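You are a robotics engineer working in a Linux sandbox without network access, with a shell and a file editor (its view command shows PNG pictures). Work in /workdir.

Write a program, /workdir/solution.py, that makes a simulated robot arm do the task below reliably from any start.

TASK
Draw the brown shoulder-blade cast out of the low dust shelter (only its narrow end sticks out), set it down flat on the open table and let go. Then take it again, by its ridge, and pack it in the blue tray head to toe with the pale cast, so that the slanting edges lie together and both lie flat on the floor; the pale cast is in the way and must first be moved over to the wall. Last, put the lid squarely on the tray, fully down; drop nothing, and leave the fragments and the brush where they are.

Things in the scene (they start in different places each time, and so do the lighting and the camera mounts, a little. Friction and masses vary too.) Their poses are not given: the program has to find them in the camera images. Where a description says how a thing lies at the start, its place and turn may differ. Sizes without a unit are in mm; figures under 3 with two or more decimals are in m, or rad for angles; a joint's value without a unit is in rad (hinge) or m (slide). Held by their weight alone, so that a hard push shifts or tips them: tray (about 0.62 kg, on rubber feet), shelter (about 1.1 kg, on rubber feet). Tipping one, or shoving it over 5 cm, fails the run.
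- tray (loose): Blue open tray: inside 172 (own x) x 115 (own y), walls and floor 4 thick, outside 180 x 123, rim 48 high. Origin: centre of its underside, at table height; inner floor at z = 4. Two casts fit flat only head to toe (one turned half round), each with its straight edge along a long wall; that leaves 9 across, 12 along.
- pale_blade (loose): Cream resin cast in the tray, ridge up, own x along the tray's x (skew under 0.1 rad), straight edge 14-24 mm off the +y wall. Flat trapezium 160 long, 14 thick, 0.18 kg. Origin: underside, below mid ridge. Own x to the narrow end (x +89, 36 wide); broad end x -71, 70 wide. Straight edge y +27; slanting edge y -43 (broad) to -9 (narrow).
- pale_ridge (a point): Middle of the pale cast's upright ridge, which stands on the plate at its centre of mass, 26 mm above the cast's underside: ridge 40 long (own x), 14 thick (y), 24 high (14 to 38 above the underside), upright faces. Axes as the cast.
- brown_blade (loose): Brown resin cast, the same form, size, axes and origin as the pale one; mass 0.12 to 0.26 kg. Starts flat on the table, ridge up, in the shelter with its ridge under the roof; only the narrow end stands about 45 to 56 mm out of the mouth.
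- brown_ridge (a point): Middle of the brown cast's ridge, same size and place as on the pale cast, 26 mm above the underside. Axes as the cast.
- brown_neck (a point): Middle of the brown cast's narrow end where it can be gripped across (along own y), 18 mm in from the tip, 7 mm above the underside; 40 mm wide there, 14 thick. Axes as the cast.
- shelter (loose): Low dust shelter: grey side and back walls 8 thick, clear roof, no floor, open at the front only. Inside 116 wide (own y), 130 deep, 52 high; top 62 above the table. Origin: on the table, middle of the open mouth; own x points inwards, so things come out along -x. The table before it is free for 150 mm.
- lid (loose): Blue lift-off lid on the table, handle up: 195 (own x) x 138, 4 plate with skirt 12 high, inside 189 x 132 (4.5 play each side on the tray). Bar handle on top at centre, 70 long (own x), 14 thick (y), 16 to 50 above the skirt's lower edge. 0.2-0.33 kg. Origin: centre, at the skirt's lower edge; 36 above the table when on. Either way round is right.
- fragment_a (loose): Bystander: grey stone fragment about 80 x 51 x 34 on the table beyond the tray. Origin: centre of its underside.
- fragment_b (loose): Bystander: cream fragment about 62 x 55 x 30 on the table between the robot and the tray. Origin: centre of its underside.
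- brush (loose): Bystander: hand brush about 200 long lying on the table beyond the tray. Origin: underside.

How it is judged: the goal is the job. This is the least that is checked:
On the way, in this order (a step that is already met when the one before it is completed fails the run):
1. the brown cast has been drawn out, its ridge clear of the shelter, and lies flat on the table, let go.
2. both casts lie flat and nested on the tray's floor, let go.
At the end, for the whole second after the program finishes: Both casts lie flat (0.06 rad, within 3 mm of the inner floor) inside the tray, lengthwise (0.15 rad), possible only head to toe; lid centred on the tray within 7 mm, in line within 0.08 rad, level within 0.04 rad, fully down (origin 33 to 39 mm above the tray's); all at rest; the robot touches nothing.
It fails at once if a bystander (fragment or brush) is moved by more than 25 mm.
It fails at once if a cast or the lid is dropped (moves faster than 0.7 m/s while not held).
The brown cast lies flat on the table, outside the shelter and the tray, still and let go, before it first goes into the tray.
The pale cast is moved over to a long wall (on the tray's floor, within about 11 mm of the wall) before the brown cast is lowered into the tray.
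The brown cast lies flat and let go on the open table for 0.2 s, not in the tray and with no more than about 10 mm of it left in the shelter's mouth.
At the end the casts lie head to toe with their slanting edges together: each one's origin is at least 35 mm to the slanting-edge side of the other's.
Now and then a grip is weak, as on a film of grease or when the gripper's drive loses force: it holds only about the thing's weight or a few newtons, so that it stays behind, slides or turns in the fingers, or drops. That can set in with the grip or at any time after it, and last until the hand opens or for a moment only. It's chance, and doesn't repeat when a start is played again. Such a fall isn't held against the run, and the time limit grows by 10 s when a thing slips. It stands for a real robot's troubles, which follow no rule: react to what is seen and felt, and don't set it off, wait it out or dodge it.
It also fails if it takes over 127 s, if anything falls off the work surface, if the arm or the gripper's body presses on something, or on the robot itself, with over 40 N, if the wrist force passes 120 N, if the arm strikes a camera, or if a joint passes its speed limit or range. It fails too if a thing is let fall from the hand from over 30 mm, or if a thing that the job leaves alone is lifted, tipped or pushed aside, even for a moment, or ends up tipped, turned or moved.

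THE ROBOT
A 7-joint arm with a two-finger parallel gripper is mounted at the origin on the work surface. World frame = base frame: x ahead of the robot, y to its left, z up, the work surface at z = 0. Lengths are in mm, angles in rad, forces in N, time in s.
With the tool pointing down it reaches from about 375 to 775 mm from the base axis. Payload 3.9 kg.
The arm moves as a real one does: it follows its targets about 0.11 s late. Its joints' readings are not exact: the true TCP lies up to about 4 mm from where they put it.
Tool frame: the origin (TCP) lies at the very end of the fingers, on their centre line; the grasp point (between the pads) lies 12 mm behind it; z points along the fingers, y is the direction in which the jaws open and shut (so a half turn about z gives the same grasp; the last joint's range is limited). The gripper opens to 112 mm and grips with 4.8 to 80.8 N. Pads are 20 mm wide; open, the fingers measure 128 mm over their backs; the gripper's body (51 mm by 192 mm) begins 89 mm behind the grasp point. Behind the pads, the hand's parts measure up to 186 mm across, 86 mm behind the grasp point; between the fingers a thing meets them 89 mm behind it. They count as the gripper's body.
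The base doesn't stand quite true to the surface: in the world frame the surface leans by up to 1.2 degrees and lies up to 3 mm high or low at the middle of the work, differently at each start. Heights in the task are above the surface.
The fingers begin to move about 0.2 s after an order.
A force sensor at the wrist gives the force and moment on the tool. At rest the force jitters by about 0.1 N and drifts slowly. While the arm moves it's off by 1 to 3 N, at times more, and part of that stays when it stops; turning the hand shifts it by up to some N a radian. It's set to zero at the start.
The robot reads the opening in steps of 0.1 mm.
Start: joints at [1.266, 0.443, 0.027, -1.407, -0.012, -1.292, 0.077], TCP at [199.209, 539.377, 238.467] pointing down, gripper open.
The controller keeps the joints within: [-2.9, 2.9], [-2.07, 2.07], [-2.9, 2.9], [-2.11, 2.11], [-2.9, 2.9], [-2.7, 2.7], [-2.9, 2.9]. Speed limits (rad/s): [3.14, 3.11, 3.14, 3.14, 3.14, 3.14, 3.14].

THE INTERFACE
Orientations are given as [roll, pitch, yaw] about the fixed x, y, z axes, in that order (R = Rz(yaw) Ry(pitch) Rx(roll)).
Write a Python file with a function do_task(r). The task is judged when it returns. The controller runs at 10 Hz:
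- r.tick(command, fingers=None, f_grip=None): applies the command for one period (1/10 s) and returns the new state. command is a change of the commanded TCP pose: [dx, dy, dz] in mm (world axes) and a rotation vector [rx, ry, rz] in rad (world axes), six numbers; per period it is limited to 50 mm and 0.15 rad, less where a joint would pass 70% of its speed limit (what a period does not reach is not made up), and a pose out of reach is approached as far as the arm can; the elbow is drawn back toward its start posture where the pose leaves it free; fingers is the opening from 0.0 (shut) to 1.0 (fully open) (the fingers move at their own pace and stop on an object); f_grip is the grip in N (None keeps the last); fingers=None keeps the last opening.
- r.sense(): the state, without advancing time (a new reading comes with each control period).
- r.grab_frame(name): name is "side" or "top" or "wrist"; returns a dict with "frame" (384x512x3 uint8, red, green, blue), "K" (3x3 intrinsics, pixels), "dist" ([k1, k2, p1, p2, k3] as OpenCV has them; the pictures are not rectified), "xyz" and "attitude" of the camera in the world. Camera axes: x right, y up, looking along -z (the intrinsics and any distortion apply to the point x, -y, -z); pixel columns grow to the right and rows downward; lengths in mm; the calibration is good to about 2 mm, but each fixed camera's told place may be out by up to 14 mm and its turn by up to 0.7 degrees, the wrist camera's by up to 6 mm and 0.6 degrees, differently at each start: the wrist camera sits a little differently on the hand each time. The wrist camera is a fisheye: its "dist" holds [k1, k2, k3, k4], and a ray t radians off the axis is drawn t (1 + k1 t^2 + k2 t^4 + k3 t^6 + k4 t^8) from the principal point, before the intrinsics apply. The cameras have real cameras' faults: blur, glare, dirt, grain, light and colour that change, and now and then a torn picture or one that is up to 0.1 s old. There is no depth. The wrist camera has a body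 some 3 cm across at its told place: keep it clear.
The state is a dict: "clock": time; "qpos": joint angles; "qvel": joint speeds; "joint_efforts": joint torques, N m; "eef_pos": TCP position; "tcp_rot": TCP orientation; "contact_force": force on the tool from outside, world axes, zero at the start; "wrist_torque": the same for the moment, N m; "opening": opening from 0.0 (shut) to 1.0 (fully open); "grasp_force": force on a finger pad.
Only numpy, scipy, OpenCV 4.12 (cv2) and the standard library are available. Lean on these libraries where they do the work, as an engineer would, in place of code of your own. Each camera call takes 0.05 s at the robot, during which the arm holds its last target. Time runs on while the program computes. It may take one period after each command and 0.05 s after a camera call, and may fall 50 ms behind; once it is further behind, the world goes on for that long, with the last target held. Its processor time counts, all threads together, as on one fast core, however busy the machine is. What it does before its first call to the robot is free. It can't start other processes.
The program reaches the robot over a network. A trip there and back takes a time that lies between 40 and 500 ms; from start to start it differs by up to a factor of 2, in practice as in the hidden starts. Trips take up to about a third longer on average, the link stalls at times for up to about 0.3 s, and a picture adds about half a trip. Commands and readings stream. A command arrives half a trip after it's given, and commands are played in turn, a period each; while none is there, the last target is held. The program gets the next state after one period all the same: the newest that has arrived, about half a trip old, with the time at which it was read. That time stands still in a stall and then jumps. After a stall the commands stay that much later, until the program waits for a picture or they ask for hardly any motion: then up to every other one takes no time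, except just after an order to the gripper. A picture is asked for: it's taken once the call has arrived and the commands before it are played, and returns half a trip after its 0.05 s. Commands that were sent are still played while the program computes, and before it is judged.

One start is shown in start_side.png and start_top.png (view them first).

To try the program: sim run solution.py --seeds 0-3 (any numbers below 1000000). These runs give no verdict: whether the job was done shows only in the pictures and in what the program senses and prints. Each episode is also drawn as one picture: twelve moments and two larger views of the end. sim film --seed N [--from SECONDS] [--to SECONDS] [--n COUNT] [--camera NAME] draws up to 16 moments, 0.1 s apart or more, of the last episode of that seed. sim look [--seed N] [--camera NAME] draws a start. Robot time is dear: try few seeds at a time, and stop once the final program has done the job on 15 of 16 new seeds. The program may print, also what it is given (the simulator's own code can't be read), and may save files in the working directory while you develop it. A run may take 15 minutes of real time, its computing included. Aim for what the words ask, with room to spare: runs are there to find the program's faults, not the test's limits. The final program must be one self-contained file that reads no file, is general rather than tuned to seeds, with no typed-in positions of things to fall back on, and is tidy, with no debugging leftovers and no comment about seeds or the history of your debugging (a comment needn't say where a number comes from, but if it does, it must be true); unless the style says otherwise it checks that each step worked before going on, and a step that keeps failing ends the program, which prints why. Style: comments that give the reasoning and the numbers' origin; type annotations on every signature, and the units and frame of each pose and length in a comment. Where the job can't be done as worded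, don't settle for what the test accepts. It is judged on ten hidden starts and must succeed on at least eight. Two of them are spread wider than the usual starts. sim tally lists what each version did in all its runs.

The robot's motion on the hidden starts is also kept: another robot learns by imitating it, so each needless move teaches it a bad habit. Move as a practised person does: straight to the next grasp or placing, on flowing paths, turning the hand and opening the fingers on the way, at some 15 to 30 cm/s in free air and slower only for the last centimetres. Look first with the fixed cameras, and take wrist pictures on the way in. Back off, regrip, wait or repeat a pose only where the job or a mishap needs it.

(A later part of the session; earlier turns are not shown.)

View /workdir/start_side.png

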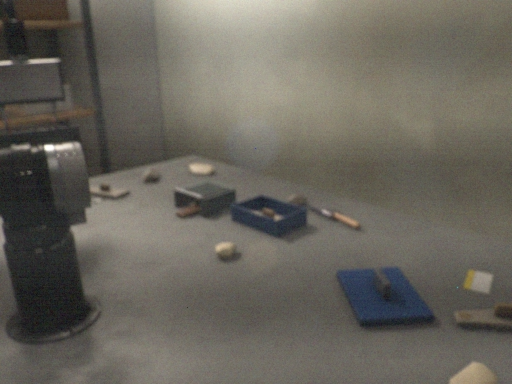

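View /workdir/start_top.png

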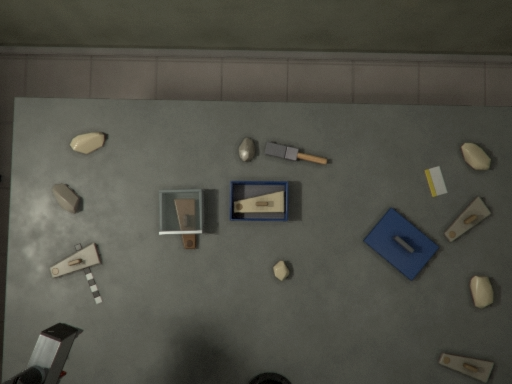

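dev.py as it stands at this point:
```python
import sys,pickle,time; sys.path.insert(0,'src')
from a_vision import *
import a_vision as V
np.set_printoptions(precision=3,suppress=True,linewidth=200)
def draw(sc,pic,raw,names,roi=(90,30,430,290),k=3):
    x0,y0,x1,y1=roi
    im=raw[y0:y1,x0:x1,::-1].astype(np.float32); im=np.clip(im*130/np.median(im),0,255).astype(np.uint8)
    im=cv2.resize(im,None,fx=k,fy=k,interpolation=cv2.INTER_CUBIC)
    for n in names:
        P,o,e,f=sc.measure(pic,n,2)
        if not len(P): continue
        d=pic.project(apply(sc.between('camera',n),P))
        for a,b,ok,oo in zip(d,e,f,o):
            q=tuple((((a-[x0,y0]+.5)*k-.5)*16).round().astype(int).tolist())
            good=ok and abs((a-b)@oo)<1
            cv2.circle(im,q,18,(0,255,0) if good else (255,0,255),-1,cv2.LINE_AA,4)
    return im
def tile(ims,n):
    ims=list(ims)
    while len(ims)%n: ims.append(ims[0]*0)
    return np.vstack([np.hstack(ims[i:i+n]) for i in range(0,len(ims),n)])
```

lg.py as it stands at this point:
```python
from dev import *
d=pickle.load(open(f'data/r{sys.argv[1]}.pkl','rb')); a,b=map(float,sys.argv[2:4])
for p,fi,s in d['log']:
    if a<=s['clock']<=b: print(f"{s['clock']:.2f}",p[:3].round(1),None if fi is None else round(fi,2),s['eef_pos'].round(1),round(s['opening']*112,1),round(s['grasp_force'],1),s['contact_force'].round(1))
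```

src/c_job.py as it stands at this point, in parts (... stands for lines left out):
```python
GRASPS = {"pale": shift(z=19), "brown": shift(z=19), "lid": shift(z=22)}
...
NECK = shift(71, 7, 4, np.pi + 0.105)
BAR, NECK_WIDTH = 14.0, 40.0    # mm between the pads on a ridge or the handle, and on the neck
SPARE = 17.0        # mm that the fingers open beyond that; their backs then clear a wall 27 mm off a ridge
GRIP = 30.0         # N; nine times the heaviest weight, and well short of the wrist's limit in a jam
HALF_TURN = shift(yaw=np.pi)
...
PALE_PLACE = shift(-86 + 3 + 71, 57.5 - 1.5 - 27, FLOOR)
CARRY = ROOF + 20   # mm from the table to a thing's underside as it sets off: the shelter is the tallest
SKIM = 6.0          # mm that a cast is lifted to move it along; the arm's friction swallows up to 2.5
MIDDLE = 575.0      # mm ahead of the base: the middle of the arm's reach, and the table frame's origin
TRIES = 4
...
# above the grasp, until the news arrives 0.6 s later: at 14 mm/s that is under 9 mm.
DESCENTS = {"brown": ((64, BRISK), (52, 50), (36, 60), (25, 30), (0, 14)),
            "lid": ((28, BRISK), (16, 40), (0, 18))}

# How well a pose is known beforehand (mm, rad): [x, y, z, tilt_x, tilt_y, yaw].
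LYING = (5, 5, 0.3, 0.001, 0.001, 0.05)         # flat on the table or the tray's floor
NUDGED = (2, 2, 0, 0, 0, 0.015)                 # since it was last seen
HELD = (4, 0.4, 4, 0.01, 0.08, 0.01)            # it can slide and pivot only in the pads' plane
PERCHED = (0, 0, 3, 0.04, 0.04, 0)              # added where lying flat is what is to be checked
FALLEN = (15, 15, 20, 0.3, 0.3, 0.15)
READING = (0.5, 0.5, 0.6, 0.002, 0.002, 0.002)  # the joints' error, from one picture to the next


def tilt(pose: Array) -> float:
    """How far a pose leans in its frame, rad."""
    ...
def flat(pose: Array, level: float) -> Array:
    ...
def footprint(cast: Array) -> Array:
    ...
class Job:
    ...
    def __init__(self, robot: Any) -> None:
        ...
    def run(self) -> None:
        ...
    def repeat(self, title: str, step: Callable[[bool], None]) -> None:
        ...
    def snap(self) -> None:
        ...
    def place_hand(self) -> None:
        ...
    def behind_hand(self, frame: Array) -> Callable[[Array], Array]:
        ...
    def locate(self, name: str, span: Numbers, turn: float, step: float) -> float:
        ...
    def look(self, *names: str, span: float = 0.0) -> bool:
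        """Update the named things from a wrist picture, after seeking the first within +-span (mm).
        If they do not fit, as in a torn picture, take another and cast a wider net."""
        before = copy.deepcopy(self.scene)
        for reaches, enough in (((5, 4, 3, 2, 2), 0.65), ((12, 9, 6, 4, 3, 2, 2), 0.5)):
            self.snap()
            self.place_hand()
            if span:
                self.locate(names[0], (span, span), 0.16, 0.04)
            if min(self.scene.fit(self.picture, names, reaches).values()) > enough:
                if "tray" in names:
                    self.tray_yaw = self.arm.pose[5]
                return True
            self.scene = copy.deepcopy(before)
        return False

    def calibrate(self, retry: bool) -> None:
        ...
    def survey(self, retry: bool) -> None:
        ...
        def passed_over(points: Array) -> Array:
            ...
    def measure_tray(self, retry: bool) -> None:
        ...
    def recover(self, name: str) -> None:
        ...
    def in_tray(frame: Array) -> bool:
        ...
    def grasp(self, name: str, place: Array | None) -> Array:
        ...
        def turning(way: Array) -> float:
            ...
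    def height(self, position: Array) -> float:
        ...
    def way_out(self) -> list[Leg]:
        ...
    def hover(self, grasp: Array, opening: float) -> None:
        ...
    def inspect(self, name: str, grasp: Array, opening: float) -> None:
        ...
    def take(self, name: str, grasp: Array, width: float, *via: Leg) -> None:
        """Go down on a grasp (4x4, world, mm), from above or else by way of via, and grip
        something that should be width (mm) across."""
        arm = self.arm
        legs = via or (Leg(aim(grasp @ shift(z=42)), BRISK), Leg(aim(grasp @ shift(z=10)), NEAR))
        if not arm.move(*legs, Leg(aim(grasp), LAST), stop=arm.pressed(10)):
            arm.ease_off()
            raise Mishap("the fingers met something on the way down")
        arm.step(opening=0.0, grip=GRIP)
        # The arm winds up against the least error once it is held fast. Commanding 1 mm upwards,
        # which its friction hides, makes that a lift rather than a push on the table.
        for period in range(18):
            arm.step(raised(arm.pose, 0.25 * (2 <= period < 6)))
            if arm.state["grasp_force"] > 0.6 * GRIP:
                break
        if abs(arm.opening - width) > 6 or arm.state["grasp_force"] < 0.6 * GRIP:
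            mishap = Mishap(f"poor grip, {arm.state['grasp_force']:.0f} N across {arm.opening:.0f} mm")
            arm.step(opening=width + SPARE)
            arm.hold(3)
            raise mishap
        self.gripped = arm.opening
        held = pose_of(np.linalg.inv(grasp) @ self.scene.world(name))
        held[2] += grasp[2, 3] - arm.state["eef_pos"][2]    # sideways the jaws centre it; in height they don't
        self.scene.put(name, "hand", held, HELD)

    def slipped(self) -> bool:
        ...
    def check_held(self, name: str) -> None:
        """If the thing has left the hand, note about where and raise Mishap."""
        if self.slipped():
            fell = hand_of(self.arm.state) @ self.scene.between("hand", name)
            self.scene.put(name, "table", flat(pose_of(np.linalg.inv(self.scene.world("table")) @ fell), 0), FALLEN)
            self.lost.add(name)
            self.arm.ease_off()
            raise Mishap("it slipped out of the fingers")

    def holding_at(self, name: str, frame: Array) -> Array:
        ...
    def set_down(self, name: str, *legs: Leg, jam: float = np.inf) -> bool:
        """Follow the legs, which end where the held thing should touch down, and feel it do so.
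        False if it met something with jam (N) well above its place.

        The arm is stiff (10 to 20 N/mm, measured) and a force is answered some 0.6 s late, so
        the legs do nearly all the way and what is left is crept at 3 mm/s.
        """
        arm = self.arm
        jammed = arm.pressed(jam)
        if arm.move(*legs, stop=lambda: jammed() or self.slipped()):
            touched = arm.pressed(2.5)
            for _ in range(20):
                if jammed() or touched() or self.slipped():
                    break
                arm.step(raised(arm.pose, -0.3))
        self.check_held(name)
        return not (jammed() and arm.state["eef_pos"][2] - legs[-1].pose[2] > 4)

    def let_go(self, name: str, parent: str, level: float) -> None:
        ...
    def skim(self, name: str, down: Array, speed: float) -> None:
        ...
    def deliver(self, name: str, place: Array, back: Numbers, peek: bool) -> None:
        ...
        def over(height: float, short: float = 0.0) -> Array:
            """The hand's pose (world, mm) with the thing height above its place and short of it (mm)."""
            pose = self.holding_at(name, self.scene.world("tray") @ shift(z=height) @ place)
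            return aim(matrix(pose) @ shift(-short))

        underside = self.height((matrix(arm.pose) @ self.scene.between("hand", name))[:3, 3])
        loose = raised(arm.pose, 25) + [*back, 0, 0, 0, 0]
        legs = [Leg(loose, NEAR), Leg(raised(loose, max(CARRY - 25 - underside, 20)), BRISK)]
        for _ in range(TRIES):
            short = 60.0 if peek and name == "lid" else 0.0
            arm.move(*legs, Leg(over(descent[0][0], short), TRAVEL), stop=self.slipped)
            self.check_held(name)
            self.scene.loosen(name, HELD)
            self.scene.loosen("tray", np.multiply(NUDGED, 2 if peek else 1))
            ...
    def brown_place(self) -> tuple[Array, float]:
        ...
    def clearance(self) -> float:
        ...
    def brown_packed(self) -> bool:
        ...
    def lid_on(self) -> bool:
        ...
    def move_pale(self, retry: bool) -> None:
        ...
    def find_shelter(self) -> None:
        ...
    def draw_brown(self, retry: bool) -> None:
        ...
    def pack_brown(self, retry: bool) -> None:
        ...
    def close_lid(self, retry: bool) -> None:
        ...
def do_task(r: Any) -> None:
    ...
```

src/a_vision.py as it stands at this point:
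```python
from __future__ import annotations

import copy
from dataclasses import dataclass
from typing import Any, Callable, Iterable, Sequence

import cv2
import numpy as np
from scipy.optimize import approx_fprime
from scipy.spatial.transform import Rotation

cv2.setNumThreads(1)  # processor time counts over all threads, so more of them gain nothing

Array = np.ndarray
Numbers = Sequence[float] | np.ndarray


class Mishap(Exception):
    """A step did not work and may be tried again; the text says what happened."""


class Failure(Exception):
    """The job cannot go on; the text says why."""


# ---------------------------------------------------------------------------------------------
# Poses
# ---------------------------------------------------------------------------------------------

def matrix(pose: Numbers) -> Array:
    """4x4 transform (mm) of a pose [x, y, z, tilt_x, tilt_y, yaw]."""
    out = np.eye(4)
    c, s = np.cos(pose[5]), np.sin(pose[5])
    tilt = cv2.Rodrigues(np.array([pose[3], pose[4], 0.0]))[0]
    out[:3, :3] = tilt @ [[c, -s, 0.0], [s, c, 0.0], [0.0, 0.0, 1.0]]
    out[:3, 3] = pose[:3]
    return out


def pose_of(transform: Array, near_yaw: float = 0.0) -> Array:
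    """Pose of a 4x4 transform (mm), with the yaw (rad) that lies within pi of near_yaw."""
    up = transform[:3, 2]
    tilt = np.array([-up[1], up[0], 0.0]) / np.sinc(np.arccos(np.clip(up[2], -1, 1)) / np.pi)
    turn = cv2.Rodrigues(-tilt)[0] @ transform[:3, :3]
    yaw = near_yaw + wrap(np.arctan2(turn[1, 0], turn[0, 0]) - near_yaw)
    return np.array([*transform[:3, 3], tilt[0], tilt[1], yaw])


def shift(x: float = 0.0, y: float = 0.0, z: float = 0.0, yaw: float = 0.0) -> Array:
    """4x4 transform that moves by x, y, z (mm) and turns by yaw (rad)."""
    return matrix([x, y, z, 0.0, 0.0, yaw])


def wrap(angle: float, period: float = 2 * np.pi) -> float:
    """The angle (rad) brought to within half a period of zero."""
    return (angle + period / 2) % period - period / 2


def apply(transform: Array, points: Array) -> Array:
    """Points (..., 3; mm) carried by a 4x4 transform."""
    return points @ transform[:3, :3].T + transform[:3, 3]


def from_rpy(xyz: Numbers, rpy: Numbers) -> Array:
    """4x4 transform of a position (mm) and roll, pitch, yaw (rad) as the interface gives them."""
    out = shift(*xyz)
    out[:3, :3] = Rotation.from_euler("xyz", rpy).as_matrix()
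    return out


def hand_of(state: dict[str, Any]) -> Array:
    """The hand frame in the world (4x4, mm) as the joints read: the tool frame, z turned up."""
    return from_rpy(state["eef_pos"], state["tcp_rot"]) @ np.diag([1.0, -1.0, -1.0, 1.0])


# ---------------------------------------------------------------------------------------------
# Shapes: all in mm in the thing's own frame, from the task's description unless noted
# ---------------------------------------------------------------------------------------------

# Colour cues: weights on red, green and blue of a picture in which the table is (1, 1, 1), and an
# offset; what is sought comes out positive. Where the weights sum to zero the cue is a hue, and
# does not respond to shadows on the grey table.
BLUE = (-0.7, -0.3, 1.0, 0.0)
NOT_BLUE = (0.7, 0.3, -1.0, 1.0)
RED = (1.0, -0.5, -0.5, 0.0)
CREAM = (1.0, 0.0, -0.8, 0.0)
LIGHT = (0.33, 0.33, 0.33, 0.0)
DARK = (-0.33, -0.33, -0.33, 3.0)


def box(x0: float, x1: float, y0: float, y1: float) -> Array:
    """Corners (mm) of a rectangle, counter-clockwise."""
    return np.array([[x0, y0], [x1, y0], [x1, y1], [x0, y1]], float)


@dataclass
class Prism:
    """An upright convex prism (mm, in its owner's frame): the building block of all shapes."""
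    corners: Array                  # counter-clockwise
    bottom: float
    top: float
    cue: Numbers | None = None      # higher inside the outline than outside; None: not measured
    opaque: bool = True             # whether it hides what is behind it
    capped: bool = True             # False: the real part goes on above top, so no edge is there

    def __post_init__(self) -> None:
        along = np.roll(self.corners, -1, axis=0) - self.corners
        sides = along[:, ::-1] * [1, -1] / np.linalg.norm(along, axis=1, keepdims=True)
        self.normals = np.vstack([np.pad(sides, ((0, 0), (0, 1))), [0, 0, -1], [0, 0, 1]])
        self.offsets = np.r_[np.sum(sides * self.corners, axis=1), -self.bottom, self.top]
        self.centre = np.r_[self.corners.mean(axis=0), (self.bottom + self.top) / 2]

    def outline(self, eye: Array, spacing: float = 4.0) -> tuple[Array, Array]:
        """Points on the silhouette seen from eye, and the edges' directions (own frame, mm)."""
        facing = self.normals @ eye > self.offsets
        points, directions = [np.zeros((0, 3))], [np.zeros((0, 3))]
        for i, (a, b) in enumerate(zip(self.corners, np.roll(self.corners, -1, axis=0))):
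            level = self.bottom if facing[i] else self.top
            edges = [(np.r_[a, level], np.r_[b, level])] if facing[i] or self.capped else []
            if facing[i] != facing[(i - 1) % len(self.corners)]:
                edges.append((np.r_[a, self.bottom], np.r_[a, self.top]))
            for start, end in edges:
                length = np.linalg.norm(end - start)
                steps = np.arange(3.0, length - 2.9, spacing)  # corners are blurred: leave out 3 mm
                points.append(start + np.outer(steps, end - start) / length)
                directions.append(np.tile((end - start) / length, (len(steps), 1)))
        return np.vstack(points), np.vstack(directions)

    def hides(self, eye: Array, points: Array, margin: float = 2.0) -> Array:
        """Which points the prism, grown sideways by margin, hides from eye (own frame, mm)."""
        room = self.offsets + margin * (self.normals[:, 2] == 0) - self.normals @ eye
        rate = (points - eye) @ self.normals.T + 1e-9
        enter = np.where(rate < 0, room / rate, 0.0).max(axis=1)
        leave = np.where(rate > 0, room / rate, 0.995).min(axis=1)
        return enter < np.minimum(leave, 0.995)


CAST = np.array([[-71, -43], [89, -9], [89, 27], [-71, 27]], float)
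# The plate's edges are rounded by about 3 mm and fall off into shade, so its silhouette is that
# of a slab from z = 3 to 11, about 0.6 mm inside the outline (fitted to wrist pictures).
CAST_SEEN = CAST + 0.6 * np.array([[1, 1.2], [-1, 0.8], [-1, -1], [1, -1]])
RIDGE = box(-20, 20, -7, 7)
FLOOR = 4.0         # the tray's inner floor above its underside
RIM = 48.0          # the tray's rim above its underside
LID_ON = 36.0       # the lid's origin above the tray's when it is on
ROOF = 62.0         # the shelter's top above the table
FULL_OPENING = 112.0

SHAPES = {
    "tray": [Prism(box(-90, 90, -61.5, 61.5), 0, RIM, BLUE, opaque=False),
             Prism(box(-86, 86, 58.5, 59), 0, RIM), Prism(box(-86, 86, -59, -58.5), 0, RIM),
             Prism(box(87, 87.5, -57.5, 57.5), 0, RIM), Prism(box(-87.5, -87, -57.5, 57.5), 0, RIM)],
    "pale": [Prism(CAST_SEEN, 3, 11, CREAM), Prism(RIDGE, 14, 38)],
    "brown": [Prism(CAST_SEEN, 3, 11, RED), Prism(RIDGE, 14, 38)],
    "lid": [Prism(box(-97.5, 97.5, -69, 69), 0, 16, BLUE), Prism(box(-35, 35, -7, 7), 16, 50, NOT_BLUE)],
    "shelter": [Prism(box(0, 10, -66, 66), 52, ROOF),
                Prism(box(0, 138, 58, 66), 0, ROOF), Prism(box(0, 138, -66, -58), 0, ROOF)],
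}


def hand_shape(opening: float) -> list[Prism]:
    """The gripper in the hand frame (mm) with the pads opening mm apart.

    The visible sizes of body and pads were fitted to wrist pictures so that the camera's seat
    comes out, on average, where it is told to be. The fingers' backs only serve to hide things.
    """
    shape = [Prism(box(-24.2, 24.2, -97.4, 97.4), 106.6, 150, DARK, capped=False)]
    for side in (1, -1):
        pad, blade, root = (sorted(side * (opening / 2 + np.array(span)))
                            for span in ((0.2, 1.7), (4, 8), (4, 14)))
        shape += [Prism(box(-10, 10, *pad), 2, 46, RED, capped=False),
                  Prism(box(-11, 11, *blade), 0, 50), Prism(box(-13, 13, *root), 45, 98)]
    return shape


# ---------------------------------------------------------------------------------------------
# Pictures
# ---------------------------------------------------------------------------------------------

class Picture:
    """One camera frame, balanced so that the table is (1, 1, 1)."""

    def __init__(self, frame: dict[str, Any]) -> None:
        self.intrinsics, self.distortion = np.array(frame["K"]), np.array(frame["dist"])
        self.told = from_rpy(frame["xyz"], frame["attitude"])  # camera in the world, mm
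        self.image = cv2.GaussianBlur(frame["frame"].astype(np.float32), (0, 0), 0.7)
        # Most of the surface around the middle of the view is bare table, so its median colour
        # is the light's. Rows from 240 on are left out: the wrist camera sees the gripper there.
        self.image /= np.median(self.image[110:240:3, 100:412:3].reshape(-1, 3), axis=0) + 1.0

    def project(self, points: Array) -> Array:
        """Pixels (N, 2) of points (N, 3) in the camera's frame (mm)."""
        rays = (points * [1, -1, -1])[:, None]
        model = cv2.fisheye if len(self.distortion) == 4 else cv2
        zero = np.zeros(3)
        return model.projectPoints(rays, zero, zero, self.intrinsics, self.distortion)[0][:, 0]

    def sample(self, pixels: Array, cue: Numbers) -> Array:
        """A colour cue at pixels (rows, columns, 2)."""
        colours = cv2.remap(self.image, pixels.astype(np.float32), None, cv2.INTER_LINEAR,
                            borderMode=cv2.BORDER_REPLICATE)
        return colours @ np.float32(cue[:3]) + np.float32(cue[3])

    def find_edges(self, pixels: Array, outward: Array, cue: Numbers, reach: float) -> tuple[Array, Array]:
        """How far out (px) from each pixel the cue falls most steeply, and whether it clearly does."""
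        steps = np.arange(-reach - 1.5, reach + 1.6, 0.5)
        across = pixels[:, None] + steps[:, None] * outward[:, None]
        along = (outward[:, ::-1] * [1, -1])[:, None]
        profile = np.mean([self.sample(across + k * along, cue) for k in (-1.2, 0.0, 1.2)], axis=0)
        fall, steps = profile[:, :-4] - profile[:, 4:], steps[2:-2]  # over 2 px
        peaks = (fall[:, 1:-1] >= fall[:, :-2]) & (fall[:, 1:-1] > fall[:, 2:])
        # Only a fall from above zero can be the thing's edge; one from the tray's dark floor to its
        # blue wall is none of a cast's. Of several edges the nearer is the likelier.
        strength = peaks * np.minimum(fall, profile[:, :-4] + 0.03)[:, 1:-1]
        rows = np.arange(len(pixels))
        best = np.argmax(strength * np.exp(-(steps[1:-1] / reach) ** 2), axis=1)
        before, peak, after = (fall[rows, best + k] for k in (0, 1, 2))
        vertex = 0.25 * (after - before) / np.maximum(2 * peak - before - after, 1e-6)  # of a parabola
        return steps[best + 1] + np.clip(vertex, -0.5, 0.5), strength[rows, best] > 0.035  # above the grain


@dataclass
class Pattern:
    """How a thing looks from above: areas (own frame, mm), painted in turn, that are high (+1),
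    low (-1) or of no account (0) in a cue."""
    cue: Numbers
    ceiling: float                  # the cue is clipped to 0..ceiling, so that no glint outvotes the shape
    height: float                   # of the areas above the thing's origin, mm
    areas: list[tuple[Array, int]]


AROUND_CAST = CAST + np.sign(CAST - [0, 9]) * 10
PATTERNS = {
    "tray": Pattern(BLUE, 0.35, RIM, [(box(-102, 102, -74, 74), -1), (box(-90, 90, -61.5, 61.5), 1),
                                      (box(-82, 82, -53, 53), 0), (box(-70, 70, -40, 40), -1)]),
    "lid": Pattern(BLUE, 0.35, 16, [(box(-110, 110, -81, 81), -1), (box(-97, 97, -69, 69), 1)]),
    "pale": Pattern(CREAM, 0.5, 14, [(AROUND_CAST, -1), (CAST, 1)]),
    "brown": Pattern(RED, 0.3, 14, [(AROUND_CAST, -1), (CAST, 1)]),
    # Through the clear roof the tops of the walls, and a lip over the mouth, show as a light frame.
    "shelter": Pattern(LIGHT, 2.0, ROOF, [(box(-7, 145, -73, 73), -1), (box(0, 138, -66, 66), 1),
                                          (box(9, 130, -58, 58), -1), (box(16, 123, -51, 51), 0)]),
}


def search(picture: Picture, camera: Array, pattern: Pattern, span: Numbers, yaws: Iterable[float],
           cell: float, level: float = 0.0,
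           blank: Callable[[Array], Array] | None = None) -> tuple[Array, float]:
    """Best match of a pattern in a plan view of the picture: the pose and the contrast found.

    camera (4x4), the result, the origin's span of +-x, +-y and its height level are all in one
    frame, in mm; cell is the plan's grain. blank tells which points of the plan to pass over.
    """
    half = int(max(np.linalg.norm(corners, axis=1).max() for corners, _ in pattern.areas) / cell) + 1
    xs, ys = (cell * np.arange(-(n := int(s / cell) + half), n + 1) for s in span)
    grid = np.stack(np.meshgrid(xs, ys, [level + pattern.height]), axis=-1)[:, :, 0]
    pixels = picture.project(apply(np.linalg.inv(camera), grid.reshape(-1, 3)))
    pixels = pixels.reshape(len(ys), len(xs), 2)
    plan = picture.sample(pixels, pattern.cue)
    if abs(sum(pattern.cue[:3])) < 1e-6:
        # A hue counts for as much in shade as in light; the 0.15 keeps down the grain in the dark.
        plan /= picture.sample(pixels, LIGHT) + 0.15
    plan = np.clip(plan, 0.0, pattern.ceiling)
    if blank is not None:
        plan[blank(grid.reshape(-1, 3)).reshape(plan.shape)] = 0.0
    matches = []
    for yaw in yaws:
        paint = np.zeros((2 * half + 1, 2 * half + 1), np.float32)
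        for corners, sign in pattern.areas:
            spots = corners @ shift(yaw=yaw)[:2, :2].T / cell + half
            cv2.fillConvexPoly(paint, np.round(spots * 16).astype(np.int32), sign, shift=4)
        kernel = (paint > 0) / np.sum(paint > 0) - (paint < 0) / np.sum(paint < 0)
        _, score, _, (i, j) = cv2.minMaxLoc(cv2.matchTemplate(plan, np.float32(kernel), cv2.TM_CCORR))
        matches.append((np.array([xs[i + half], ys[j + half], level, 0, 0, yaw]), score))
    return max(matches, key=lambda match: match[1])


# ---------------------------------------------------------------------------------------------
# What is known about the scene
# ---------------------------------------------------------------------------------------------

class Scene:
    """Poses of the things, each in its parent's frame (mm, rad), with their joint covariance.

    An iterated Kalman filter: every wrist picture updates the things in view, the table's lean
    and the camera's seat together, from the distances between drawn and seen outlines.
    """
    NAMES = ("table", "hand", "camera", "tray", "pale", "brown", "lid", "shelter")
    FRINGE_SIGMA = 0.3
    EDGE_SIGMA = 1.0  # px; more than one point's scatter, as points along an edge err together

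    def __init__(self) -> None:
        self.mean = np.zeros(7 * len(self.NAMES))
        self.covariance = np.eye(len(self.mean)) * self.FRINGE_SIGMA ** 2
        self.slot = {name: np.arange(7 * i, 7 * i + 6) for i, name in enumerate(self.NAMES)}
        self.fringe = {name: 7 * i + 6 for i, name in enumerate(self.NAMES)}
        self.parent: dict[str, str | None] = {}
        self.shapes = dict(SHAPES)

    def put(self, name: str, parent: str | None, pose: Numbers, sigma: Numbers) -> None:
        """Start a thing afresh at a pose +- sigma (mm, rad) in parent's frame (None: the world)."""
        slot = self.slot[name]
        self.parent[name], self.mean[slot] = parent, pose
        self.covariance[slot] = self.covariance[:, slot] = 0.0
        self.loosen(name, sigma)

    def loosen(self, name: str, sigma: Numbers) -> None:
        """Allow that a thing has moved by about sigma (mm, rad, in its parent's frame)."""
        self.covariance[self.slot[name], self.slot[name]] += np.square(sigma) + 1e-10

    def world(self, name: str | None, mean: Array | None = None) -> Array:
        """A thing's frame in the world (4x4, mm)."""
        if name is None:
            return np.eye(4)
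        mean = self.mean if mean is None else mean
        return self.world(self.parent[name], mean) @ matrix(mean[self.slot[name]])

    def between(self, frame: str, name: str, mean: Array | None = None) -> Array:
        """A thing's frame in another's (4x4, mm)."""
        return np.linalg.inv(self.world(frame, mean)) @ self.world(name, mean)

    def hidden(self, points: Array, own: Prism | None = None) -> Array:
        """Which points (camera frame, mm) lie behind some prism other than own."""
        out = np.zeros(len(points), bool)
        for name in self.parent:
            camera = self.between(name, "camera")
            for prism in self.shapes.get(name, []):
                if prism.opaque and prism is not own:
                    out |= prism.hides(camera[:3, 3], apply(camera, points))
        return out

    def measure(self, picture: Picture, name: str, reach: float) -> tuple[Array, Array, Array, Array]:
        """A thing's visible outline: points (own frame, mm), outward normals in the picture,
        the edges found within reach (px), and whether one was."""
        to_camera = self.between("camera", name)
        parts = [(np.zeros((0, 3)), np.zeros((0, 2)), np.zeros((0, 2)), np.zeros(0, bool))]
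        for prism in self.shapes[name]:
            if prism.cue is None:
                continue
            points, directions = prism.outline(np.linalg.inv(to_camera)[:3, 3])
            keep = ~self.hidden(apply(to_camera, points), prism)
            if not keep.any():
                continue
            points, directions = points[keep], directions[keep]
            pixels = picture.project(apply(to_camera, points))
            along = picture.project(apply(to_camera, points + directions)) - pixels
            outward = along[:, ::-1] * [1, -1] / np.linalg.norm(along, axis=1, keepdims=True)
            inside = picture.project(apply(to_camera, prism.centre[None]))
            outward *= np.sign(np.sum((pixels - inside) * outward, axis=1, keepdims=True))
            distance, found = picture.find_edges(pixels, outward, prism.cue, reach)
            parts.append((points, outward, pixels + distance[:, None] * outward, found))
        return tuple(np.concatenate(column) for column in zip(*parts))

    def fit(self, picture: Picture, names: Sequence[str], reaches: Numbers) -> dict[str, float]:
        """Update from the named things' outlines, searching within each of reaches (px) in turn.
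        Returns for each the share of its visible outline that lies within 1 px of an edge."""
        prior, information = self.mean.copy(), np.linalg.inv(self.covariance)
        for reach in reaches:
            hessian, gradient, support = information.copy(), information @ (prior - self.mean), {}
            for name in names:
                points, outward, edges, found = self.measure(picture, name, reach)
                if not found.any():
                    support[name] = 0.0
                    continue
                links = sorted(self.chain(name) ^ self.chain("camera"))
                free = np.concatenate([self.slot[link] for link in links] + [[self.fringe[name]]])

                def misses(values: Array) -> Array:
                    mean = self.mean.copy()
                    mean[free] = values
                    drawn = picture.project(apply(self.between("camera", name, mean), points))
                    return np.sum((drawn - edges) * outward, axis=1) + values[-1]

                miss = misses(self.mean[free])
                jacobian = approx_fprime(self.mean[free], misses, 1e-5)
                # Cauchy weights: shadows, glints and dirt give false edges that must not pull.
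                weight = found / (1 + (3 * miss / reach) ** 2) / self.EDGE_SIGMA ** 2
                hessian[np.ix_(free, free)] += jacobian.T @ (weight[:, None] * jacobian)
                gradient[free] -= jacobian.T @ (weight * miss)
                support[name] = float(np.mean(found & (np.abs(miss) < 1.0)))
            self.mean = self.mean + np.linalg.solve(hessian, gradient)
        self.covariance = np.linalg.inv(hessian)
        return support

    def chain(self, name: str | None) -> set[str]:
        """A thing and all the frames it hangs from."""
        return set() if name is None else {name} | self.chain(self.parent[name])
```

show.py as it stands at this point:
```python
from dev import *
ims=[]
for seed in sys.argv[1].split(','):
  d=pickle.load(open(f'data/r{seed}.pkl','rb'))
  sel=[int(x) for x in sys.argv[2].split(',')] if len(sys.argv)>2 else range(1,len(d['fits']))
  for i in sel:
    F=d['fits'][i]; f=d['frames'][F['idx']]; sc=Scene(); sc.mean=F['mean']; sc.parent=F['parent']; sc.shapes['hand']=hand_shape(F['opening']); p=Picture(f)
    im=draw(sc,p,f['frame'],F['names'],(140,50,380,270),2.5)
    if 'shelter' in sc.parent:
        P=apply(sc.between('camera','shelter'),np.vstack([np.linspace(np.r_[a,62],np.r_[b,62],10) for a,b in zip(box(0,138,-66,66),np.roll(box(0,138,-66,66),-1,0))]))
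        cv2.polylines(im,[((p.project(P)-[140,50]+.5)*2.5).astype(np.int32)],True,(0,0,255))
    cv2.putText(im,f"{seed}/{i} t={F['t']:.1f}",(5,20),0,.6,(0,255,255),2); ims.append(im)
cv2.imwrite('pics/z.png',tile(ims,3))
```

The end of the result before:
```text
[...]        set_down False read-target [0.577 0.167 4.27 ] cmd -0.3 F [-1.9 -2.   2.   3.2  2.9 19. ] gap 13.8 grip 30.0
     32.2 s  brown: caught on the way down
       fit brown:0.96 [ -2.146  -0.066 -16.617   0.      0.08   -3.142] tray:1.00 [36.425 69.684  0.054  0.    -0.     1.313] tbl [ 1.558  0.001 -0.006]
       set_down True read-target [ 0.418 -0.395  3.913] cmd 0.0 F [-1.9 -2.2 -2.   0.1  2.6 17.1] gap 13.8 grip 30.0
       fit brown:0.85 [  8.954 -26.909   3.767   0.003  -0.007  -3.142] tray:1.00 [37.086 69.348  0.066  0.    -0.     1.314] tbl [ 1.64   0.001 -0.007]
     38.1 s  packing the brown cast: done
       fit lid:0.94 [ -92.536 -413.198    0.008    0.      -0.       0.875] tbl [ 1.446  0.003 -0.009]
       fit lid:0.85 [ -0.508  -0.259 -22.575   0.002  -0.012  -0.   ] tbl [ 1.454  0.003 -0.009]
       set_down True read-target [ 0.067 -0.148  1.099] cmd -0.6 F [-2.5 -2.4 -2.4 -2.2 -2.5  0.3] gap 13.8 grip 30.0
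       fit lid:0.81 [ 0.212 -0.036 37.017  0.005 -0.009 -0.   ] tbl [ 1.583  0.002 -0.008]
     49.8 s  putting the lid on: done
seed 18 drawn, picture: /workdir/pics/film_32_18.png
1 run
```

```bash
cd /workdir; python3 show.py 18,6,1 3,4,5
```

View /workdir/pics/z.png

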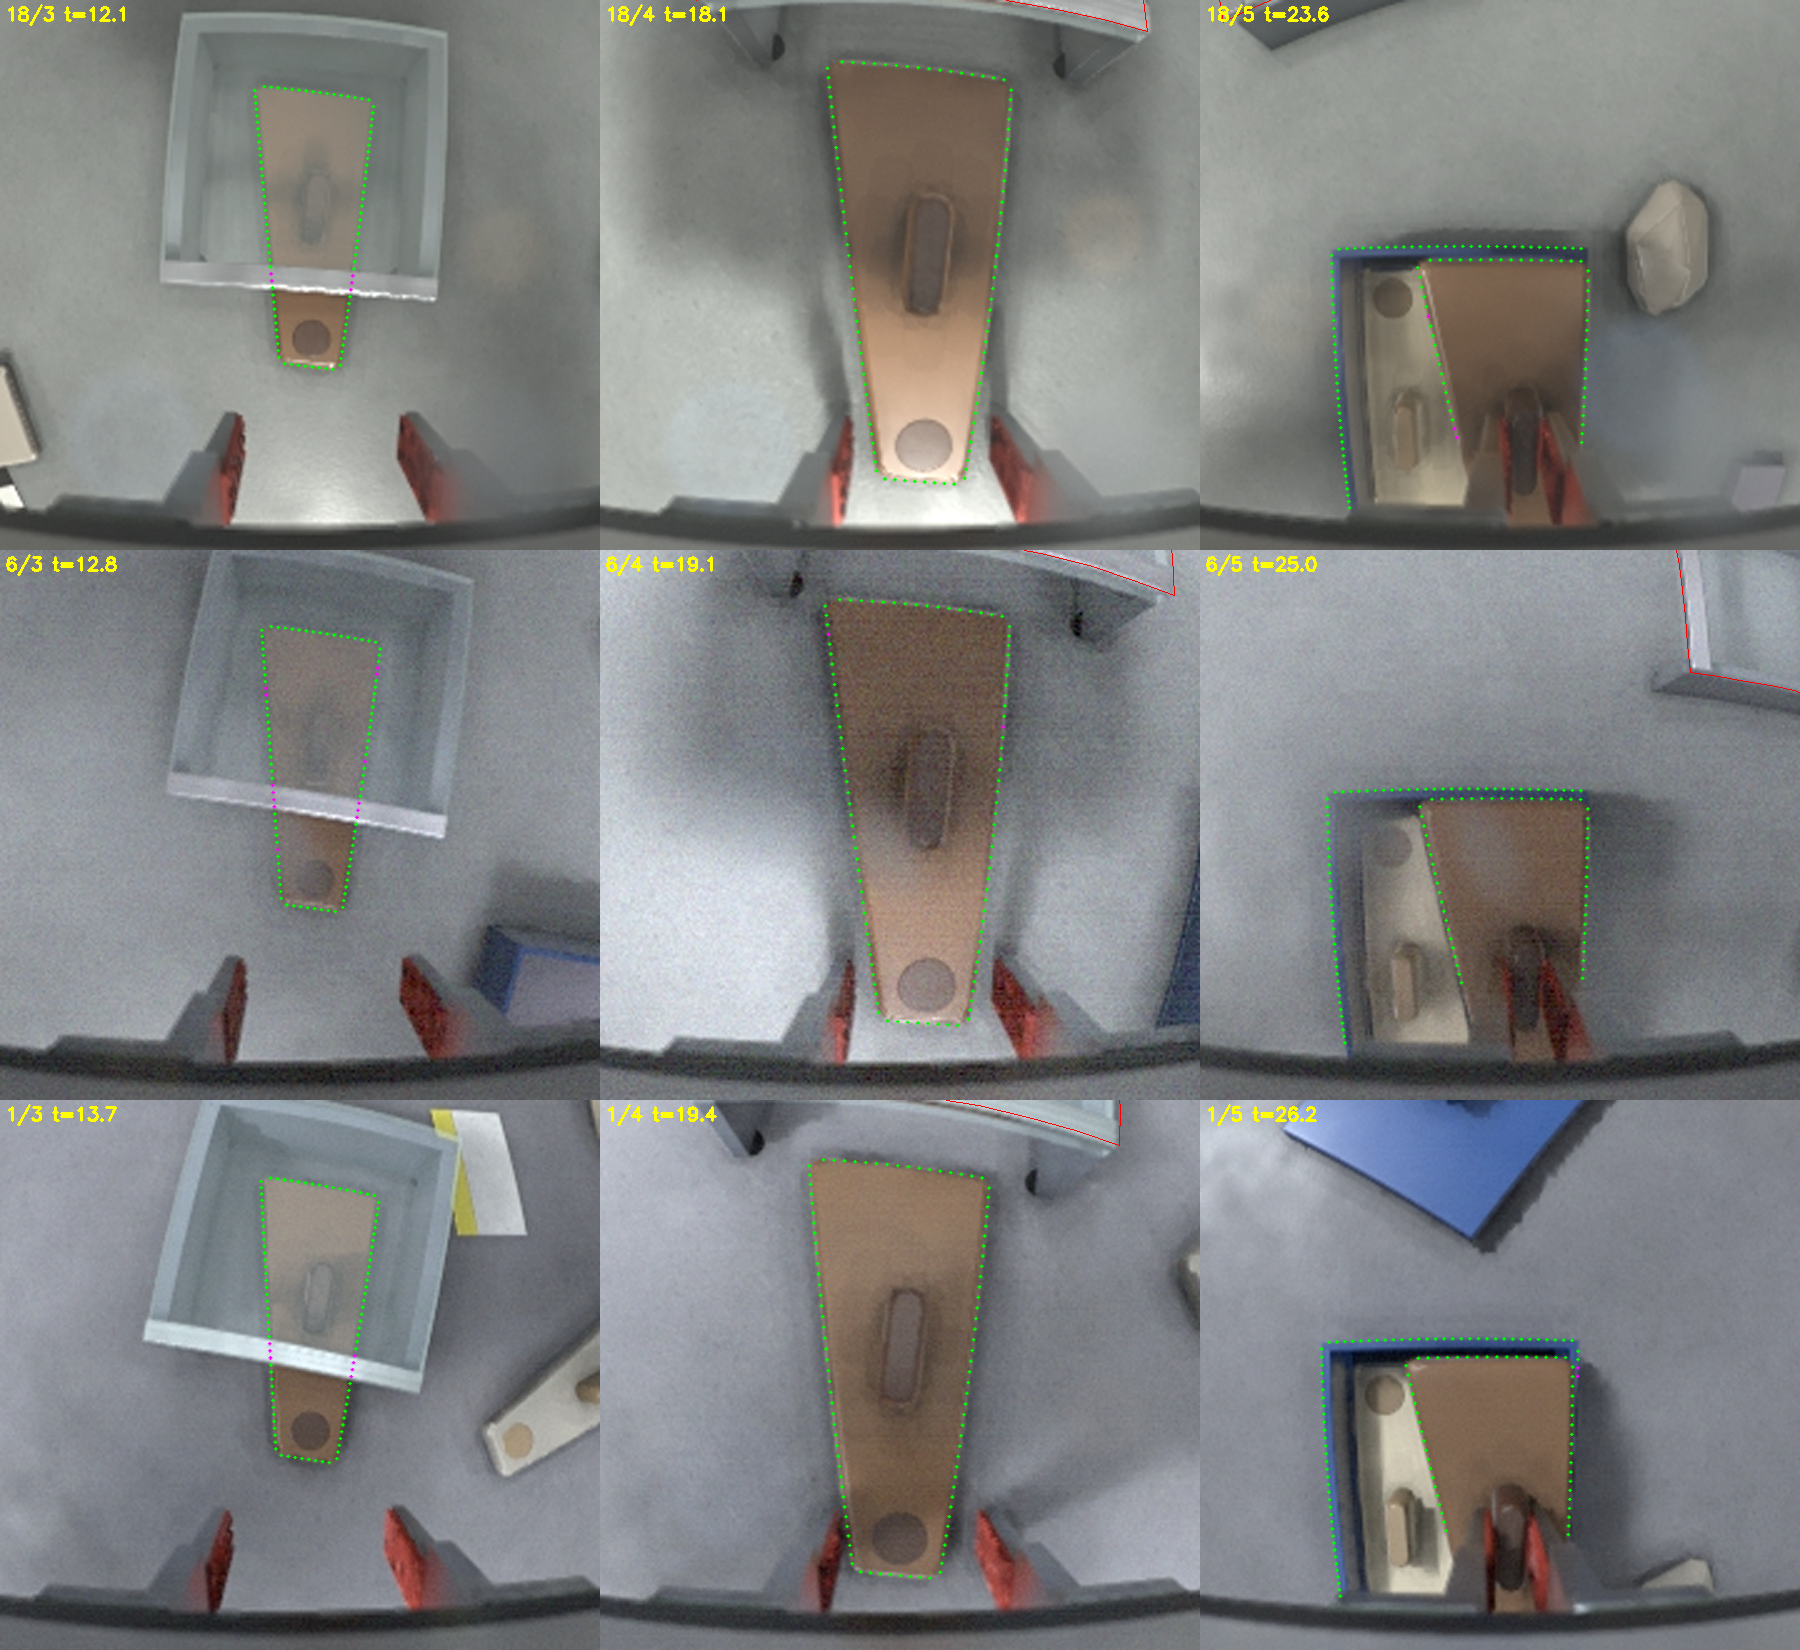

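```bash
cd /workdir; python3 - <<'E'
s=open('src/c_job.py').read()
s=s.replace("HELD = (4, 0.4, 4, 0.01, 0.08, 0.01)            # it can slide and pivot only in the pads' plane\n","HELD = (2, 0.4, 0.7, 0.005, 0.005, 0.01)        # as it was gripped\nSLID = (5, 0, 8, 0, 0.15, 0)                    # it can slide and pivot only in the pads' plane\n")
s=s.replace('''        If they do not fit, as in a torn picture, take another and cast a wider net."""
''','''        If they do not fit, take another, as that one may have been torn, and cast a wider net.

        Only then is a held thing allowed to have slid: half hidden and against the pale cast, the
        brown one's outline gives its height and pitch less well than the grasp does.
        """
''')
s=s.replace('''            self.scene = copy.deepcopy(before)
        return False''','''            self.scene = copy.deepcopy(before)
            if before.parent[names[0]] == "hand":
                self.scene.loosen(names[0], SLID)
        return False''')
s=s.replace('''            self.scene.loosen(name, HELD)
''','''            self.scene.loosen(name, SLID if legs is caught else np.zeros(6))
''') if False else s.replace('''            self.scene.loosen(name, HELD)
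''','')
s=s.replace('''                arm.ease_off()
                legs = [Leg(over(descent[0][0]), NEAR)]''','''                arm.ease_off()
                self.scene.loosen(name, SLID)
                legs = [Leg(over(descent[0][0]), NEAR)]''')
s=s.replace("legs[-1].pose[2] > 4)","legs[-1].pose[2] > 6.5)")
s=s.replace("False if it met something with jam (N) well above its place.","False if it met something with jam (N) well above its place: the tray's rim would stop the\n        lid 12 mm short, the pale cast the brown one 14.")
open('src/c_job.py','w').write(s)
s=open('src/a_vision.py').read()
s=s.replace('''        prior, information =''','''        for name in names:  # light and background differ from picture to picture
            self.covariance[self.fringe[name], self.fringe[name]] += (self.FRINGE_SIGMA / 2) ** 2
        prior, information =''')
open('src/a_vision.py','w').write(s)
E
cat > pk.py <<'E'
from dev import *
for seed in sys.argv[1:]:
    d=pickle.load(open(f'data/r{seed}.pkl','rb')); L=d['log']; out=[]; cur=None
    for p,fi,s in L:
        if fi is not None and (fi==0 or (cur and cur[0]=='grip')): cur=['grip' if fi==0 else 'rel',s['clock'],0,0]; out.append(cur)
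        if cur and s['clock']-cur[1]<1.6: cur[2]=max(cur[2],s['contact_force'][2]); cur[3]=min(cur[3],s['contact_force'][2])
    print(seed,' '.join(f"{c[0]}@{c[1]:.0f}:{c[2]:.0f}" for c in out))
E
python3 pk.py 1 6 18; python3 lg.py 6 5.8 10.3
```

```text
1 grip@6:5 rel@9:14 grip@15:3 rel@19:33 grip@21:25 rel@30:5 grip@35:15 rel@40:15
6 grip@6:10 rel@9:24 grip@14:0 rel@18:29 grip@21:28 rel@28:41 grip@34:0 rel@40:17
18 grip@6:22 rel@9:16 grip@14:10 rel@17:15 grip@20:21 rel@37:25 grip@43:21 rel@49:10
5.81 [453.4  68.4  34.3] None [453.8  67.8  59.9] 31.1 0.0 [-1.7  0.1  0.5]
5.86 [453.3  68.4  30.8] None [453.7  68.6  55.8] 31.1 0.0 [-1.4  0.3 -0.2]
5.97 [453.3  68.4  28.6] None [453.4  70.3  47. ] 31.1 0.0 [-1.1  0.9  0. ]
6.09 [453.3  68.4  27.5] None [453.1  70.8  39.5] 31.1 0.0 [-1.6  0.1  0.9]
6.17 [453.3  68.4  27.2] 0.0 [453.2  70.3  35.7] 31.1 0.0 [-1.1  0.3 -0.2]
6.31 [453.3  68.4  27.2] None [453.2  69.2  30.8] 31.1 0.0 [-1.2  0.3  0. ]
6.40 [453.3  68.4  27.2] None [453.3  68.7  28.9] 31.1 0.0 [-1.3  0.5 -0.1]
6.51 [453.3  68.4  27.2] None [453.4  68.5  27.8] 31.1 0.0 [-1.2  0.4 -0.2]
6.59 [453.3  68.4  27.4] None [453.4  68.4  27.6] 31.1 0.0 [-1.2  0.2 -0.1]
6.70 [453.3  68.4  27.7] None [453.4  68.5  27.6] 30.8 0.0 [-1.2  0.3 -0.1]
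6.81 [453.3  68.4  27.9] None [453.4  68.6  27.5] 21.4 0.0 [-1.1  0.3  0.1]
6.89 [453.3  68.4  28.2] None [453.3  68.6  27.5] 13.8 30.0 [-2.2  0.1  3.5]
7.00 [453.3  68.4  28.2] None [453.3  68.6  27.5] 13.8 30.0 [-2.   0.1  4.3]
7.11 [453.3  68.4  28.4] None [453.3  68.7  27.4] 13.8 30.0 [-2.1 -0.2  5.3]
7.21 [453.3  68.4  29.4] None [453.3  68.7  27.4] 13.8 30.0 [-2.2 -0.6  6.3]
7.31 [453.   68.4  31.2] None [453.4  68.6  27.4] 13.8 30.0 [-2.5 -0.7  8.1]
7.40 [451.8  68.1  32.9] None [453.4  68.7  27.4] 13.8 30.0 [-3.  -0.8 10.1]
7.47 [449.4  67.5  33.8] None [453.4  68.6  27.4] 13.8 30.0 [-3.1  0.2 10.4]
7.61 [446.1  66.7  33.9] None [453.3  68.6  27.4] 13.8 30.0 [-0.5  1.   8.5]
7.70 [442.8  66.   33.6] None [452.7  68.6  27.9] 13.8 30.0 [-0.6  0.7 -1.5]
7.82 [440.5  65.4  32.8] None [450.6  68.   30.3] 13.8 30.0 [-0.9  0.2 -1.8]
7.91 [439.3  65.1  31.4] None [448.3  67.5  32.2] 13.8 30.0 [-1.   0.3 -1.5]
8.01 [439.   65.1  29.8] None [444.   66.5  33.3] 13.8 30.0 [-1.1  0.1 -2.1]
8.06 [439.   65.1  28.4] None [442.1  66.1  33.5] 13.8 30.0 [-1.5  0.  -2. ]
8.21 [439.   65.1  27.8] None [439.6  65.3  32.9] 13.8 30.0 [-1.4  0.2 -1.5]
8.31 [439.   65.1  27.6] None [439.   65.2  31.9] 13.8 30.0 [-1.5  0.1 -1.9]
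8.41 [439.   65.1  27.3] None [439.6  65.2  31.4] 13.8 30.0 [-1.5  0.5 -1.9]
8.50 [439.   65.1  27. ] None [440.2  65.3  31.2] 13.8 30.0 [-1.4  0.5 -1.8]
8.61 [439.   65.1  26.7] None [440.5  65.2  30.7] 13.8 30.0 [-1.4  0.4 -1.6]
8.70 [439.   65.1  26.4] None [440.   65.1  29.7] 13.8 30.0 [-1.3  0.5 -1.3]
8.81 [439.   65.1  26.1] None [439.6  64.9  28.5] 13.8 30.0 [-1.4  0.4 -1.7]
8.91 [439.   65.1  25.8] None [439.4  64.8  27.8] 13.8 30.0 [-1.3  0.1  0.6]
8.97 [439.   65.1  25.5] None [439.5  64.7  27.6] 13.8 30.0 [-1.1  1.2  7.2]
9.12 [439.   65.1  25.2] 0.27 [439.5  64.8  27.6] 13.8 30.0 [-2.   1.6 12.5]
9.21 [439.   65.1  27.6] None [439.5  64.8  27.6] 13.8 30.1 [-2.9  1.7 16.1]
9.31 [439.   65.1  27.6] None [439.5  64.8  27.5] 13.8 30.1 [-3.6  2.  20.1]
9.41 [439.   65.1  27.6] None [439.5  64.7  27.5] 13.8 30.1 [-4.3  2.3 24. ]
10.13 [439.   65.1  27.6] None [439.4  64.7  27.4] 30.8 0.0 [-1.4  0.4  0. ]
10.23 [439.   65.1  28.9] None [439.1  64.7  27.4] 30.8 0.0 [-1.3  0.3  0.1]
```

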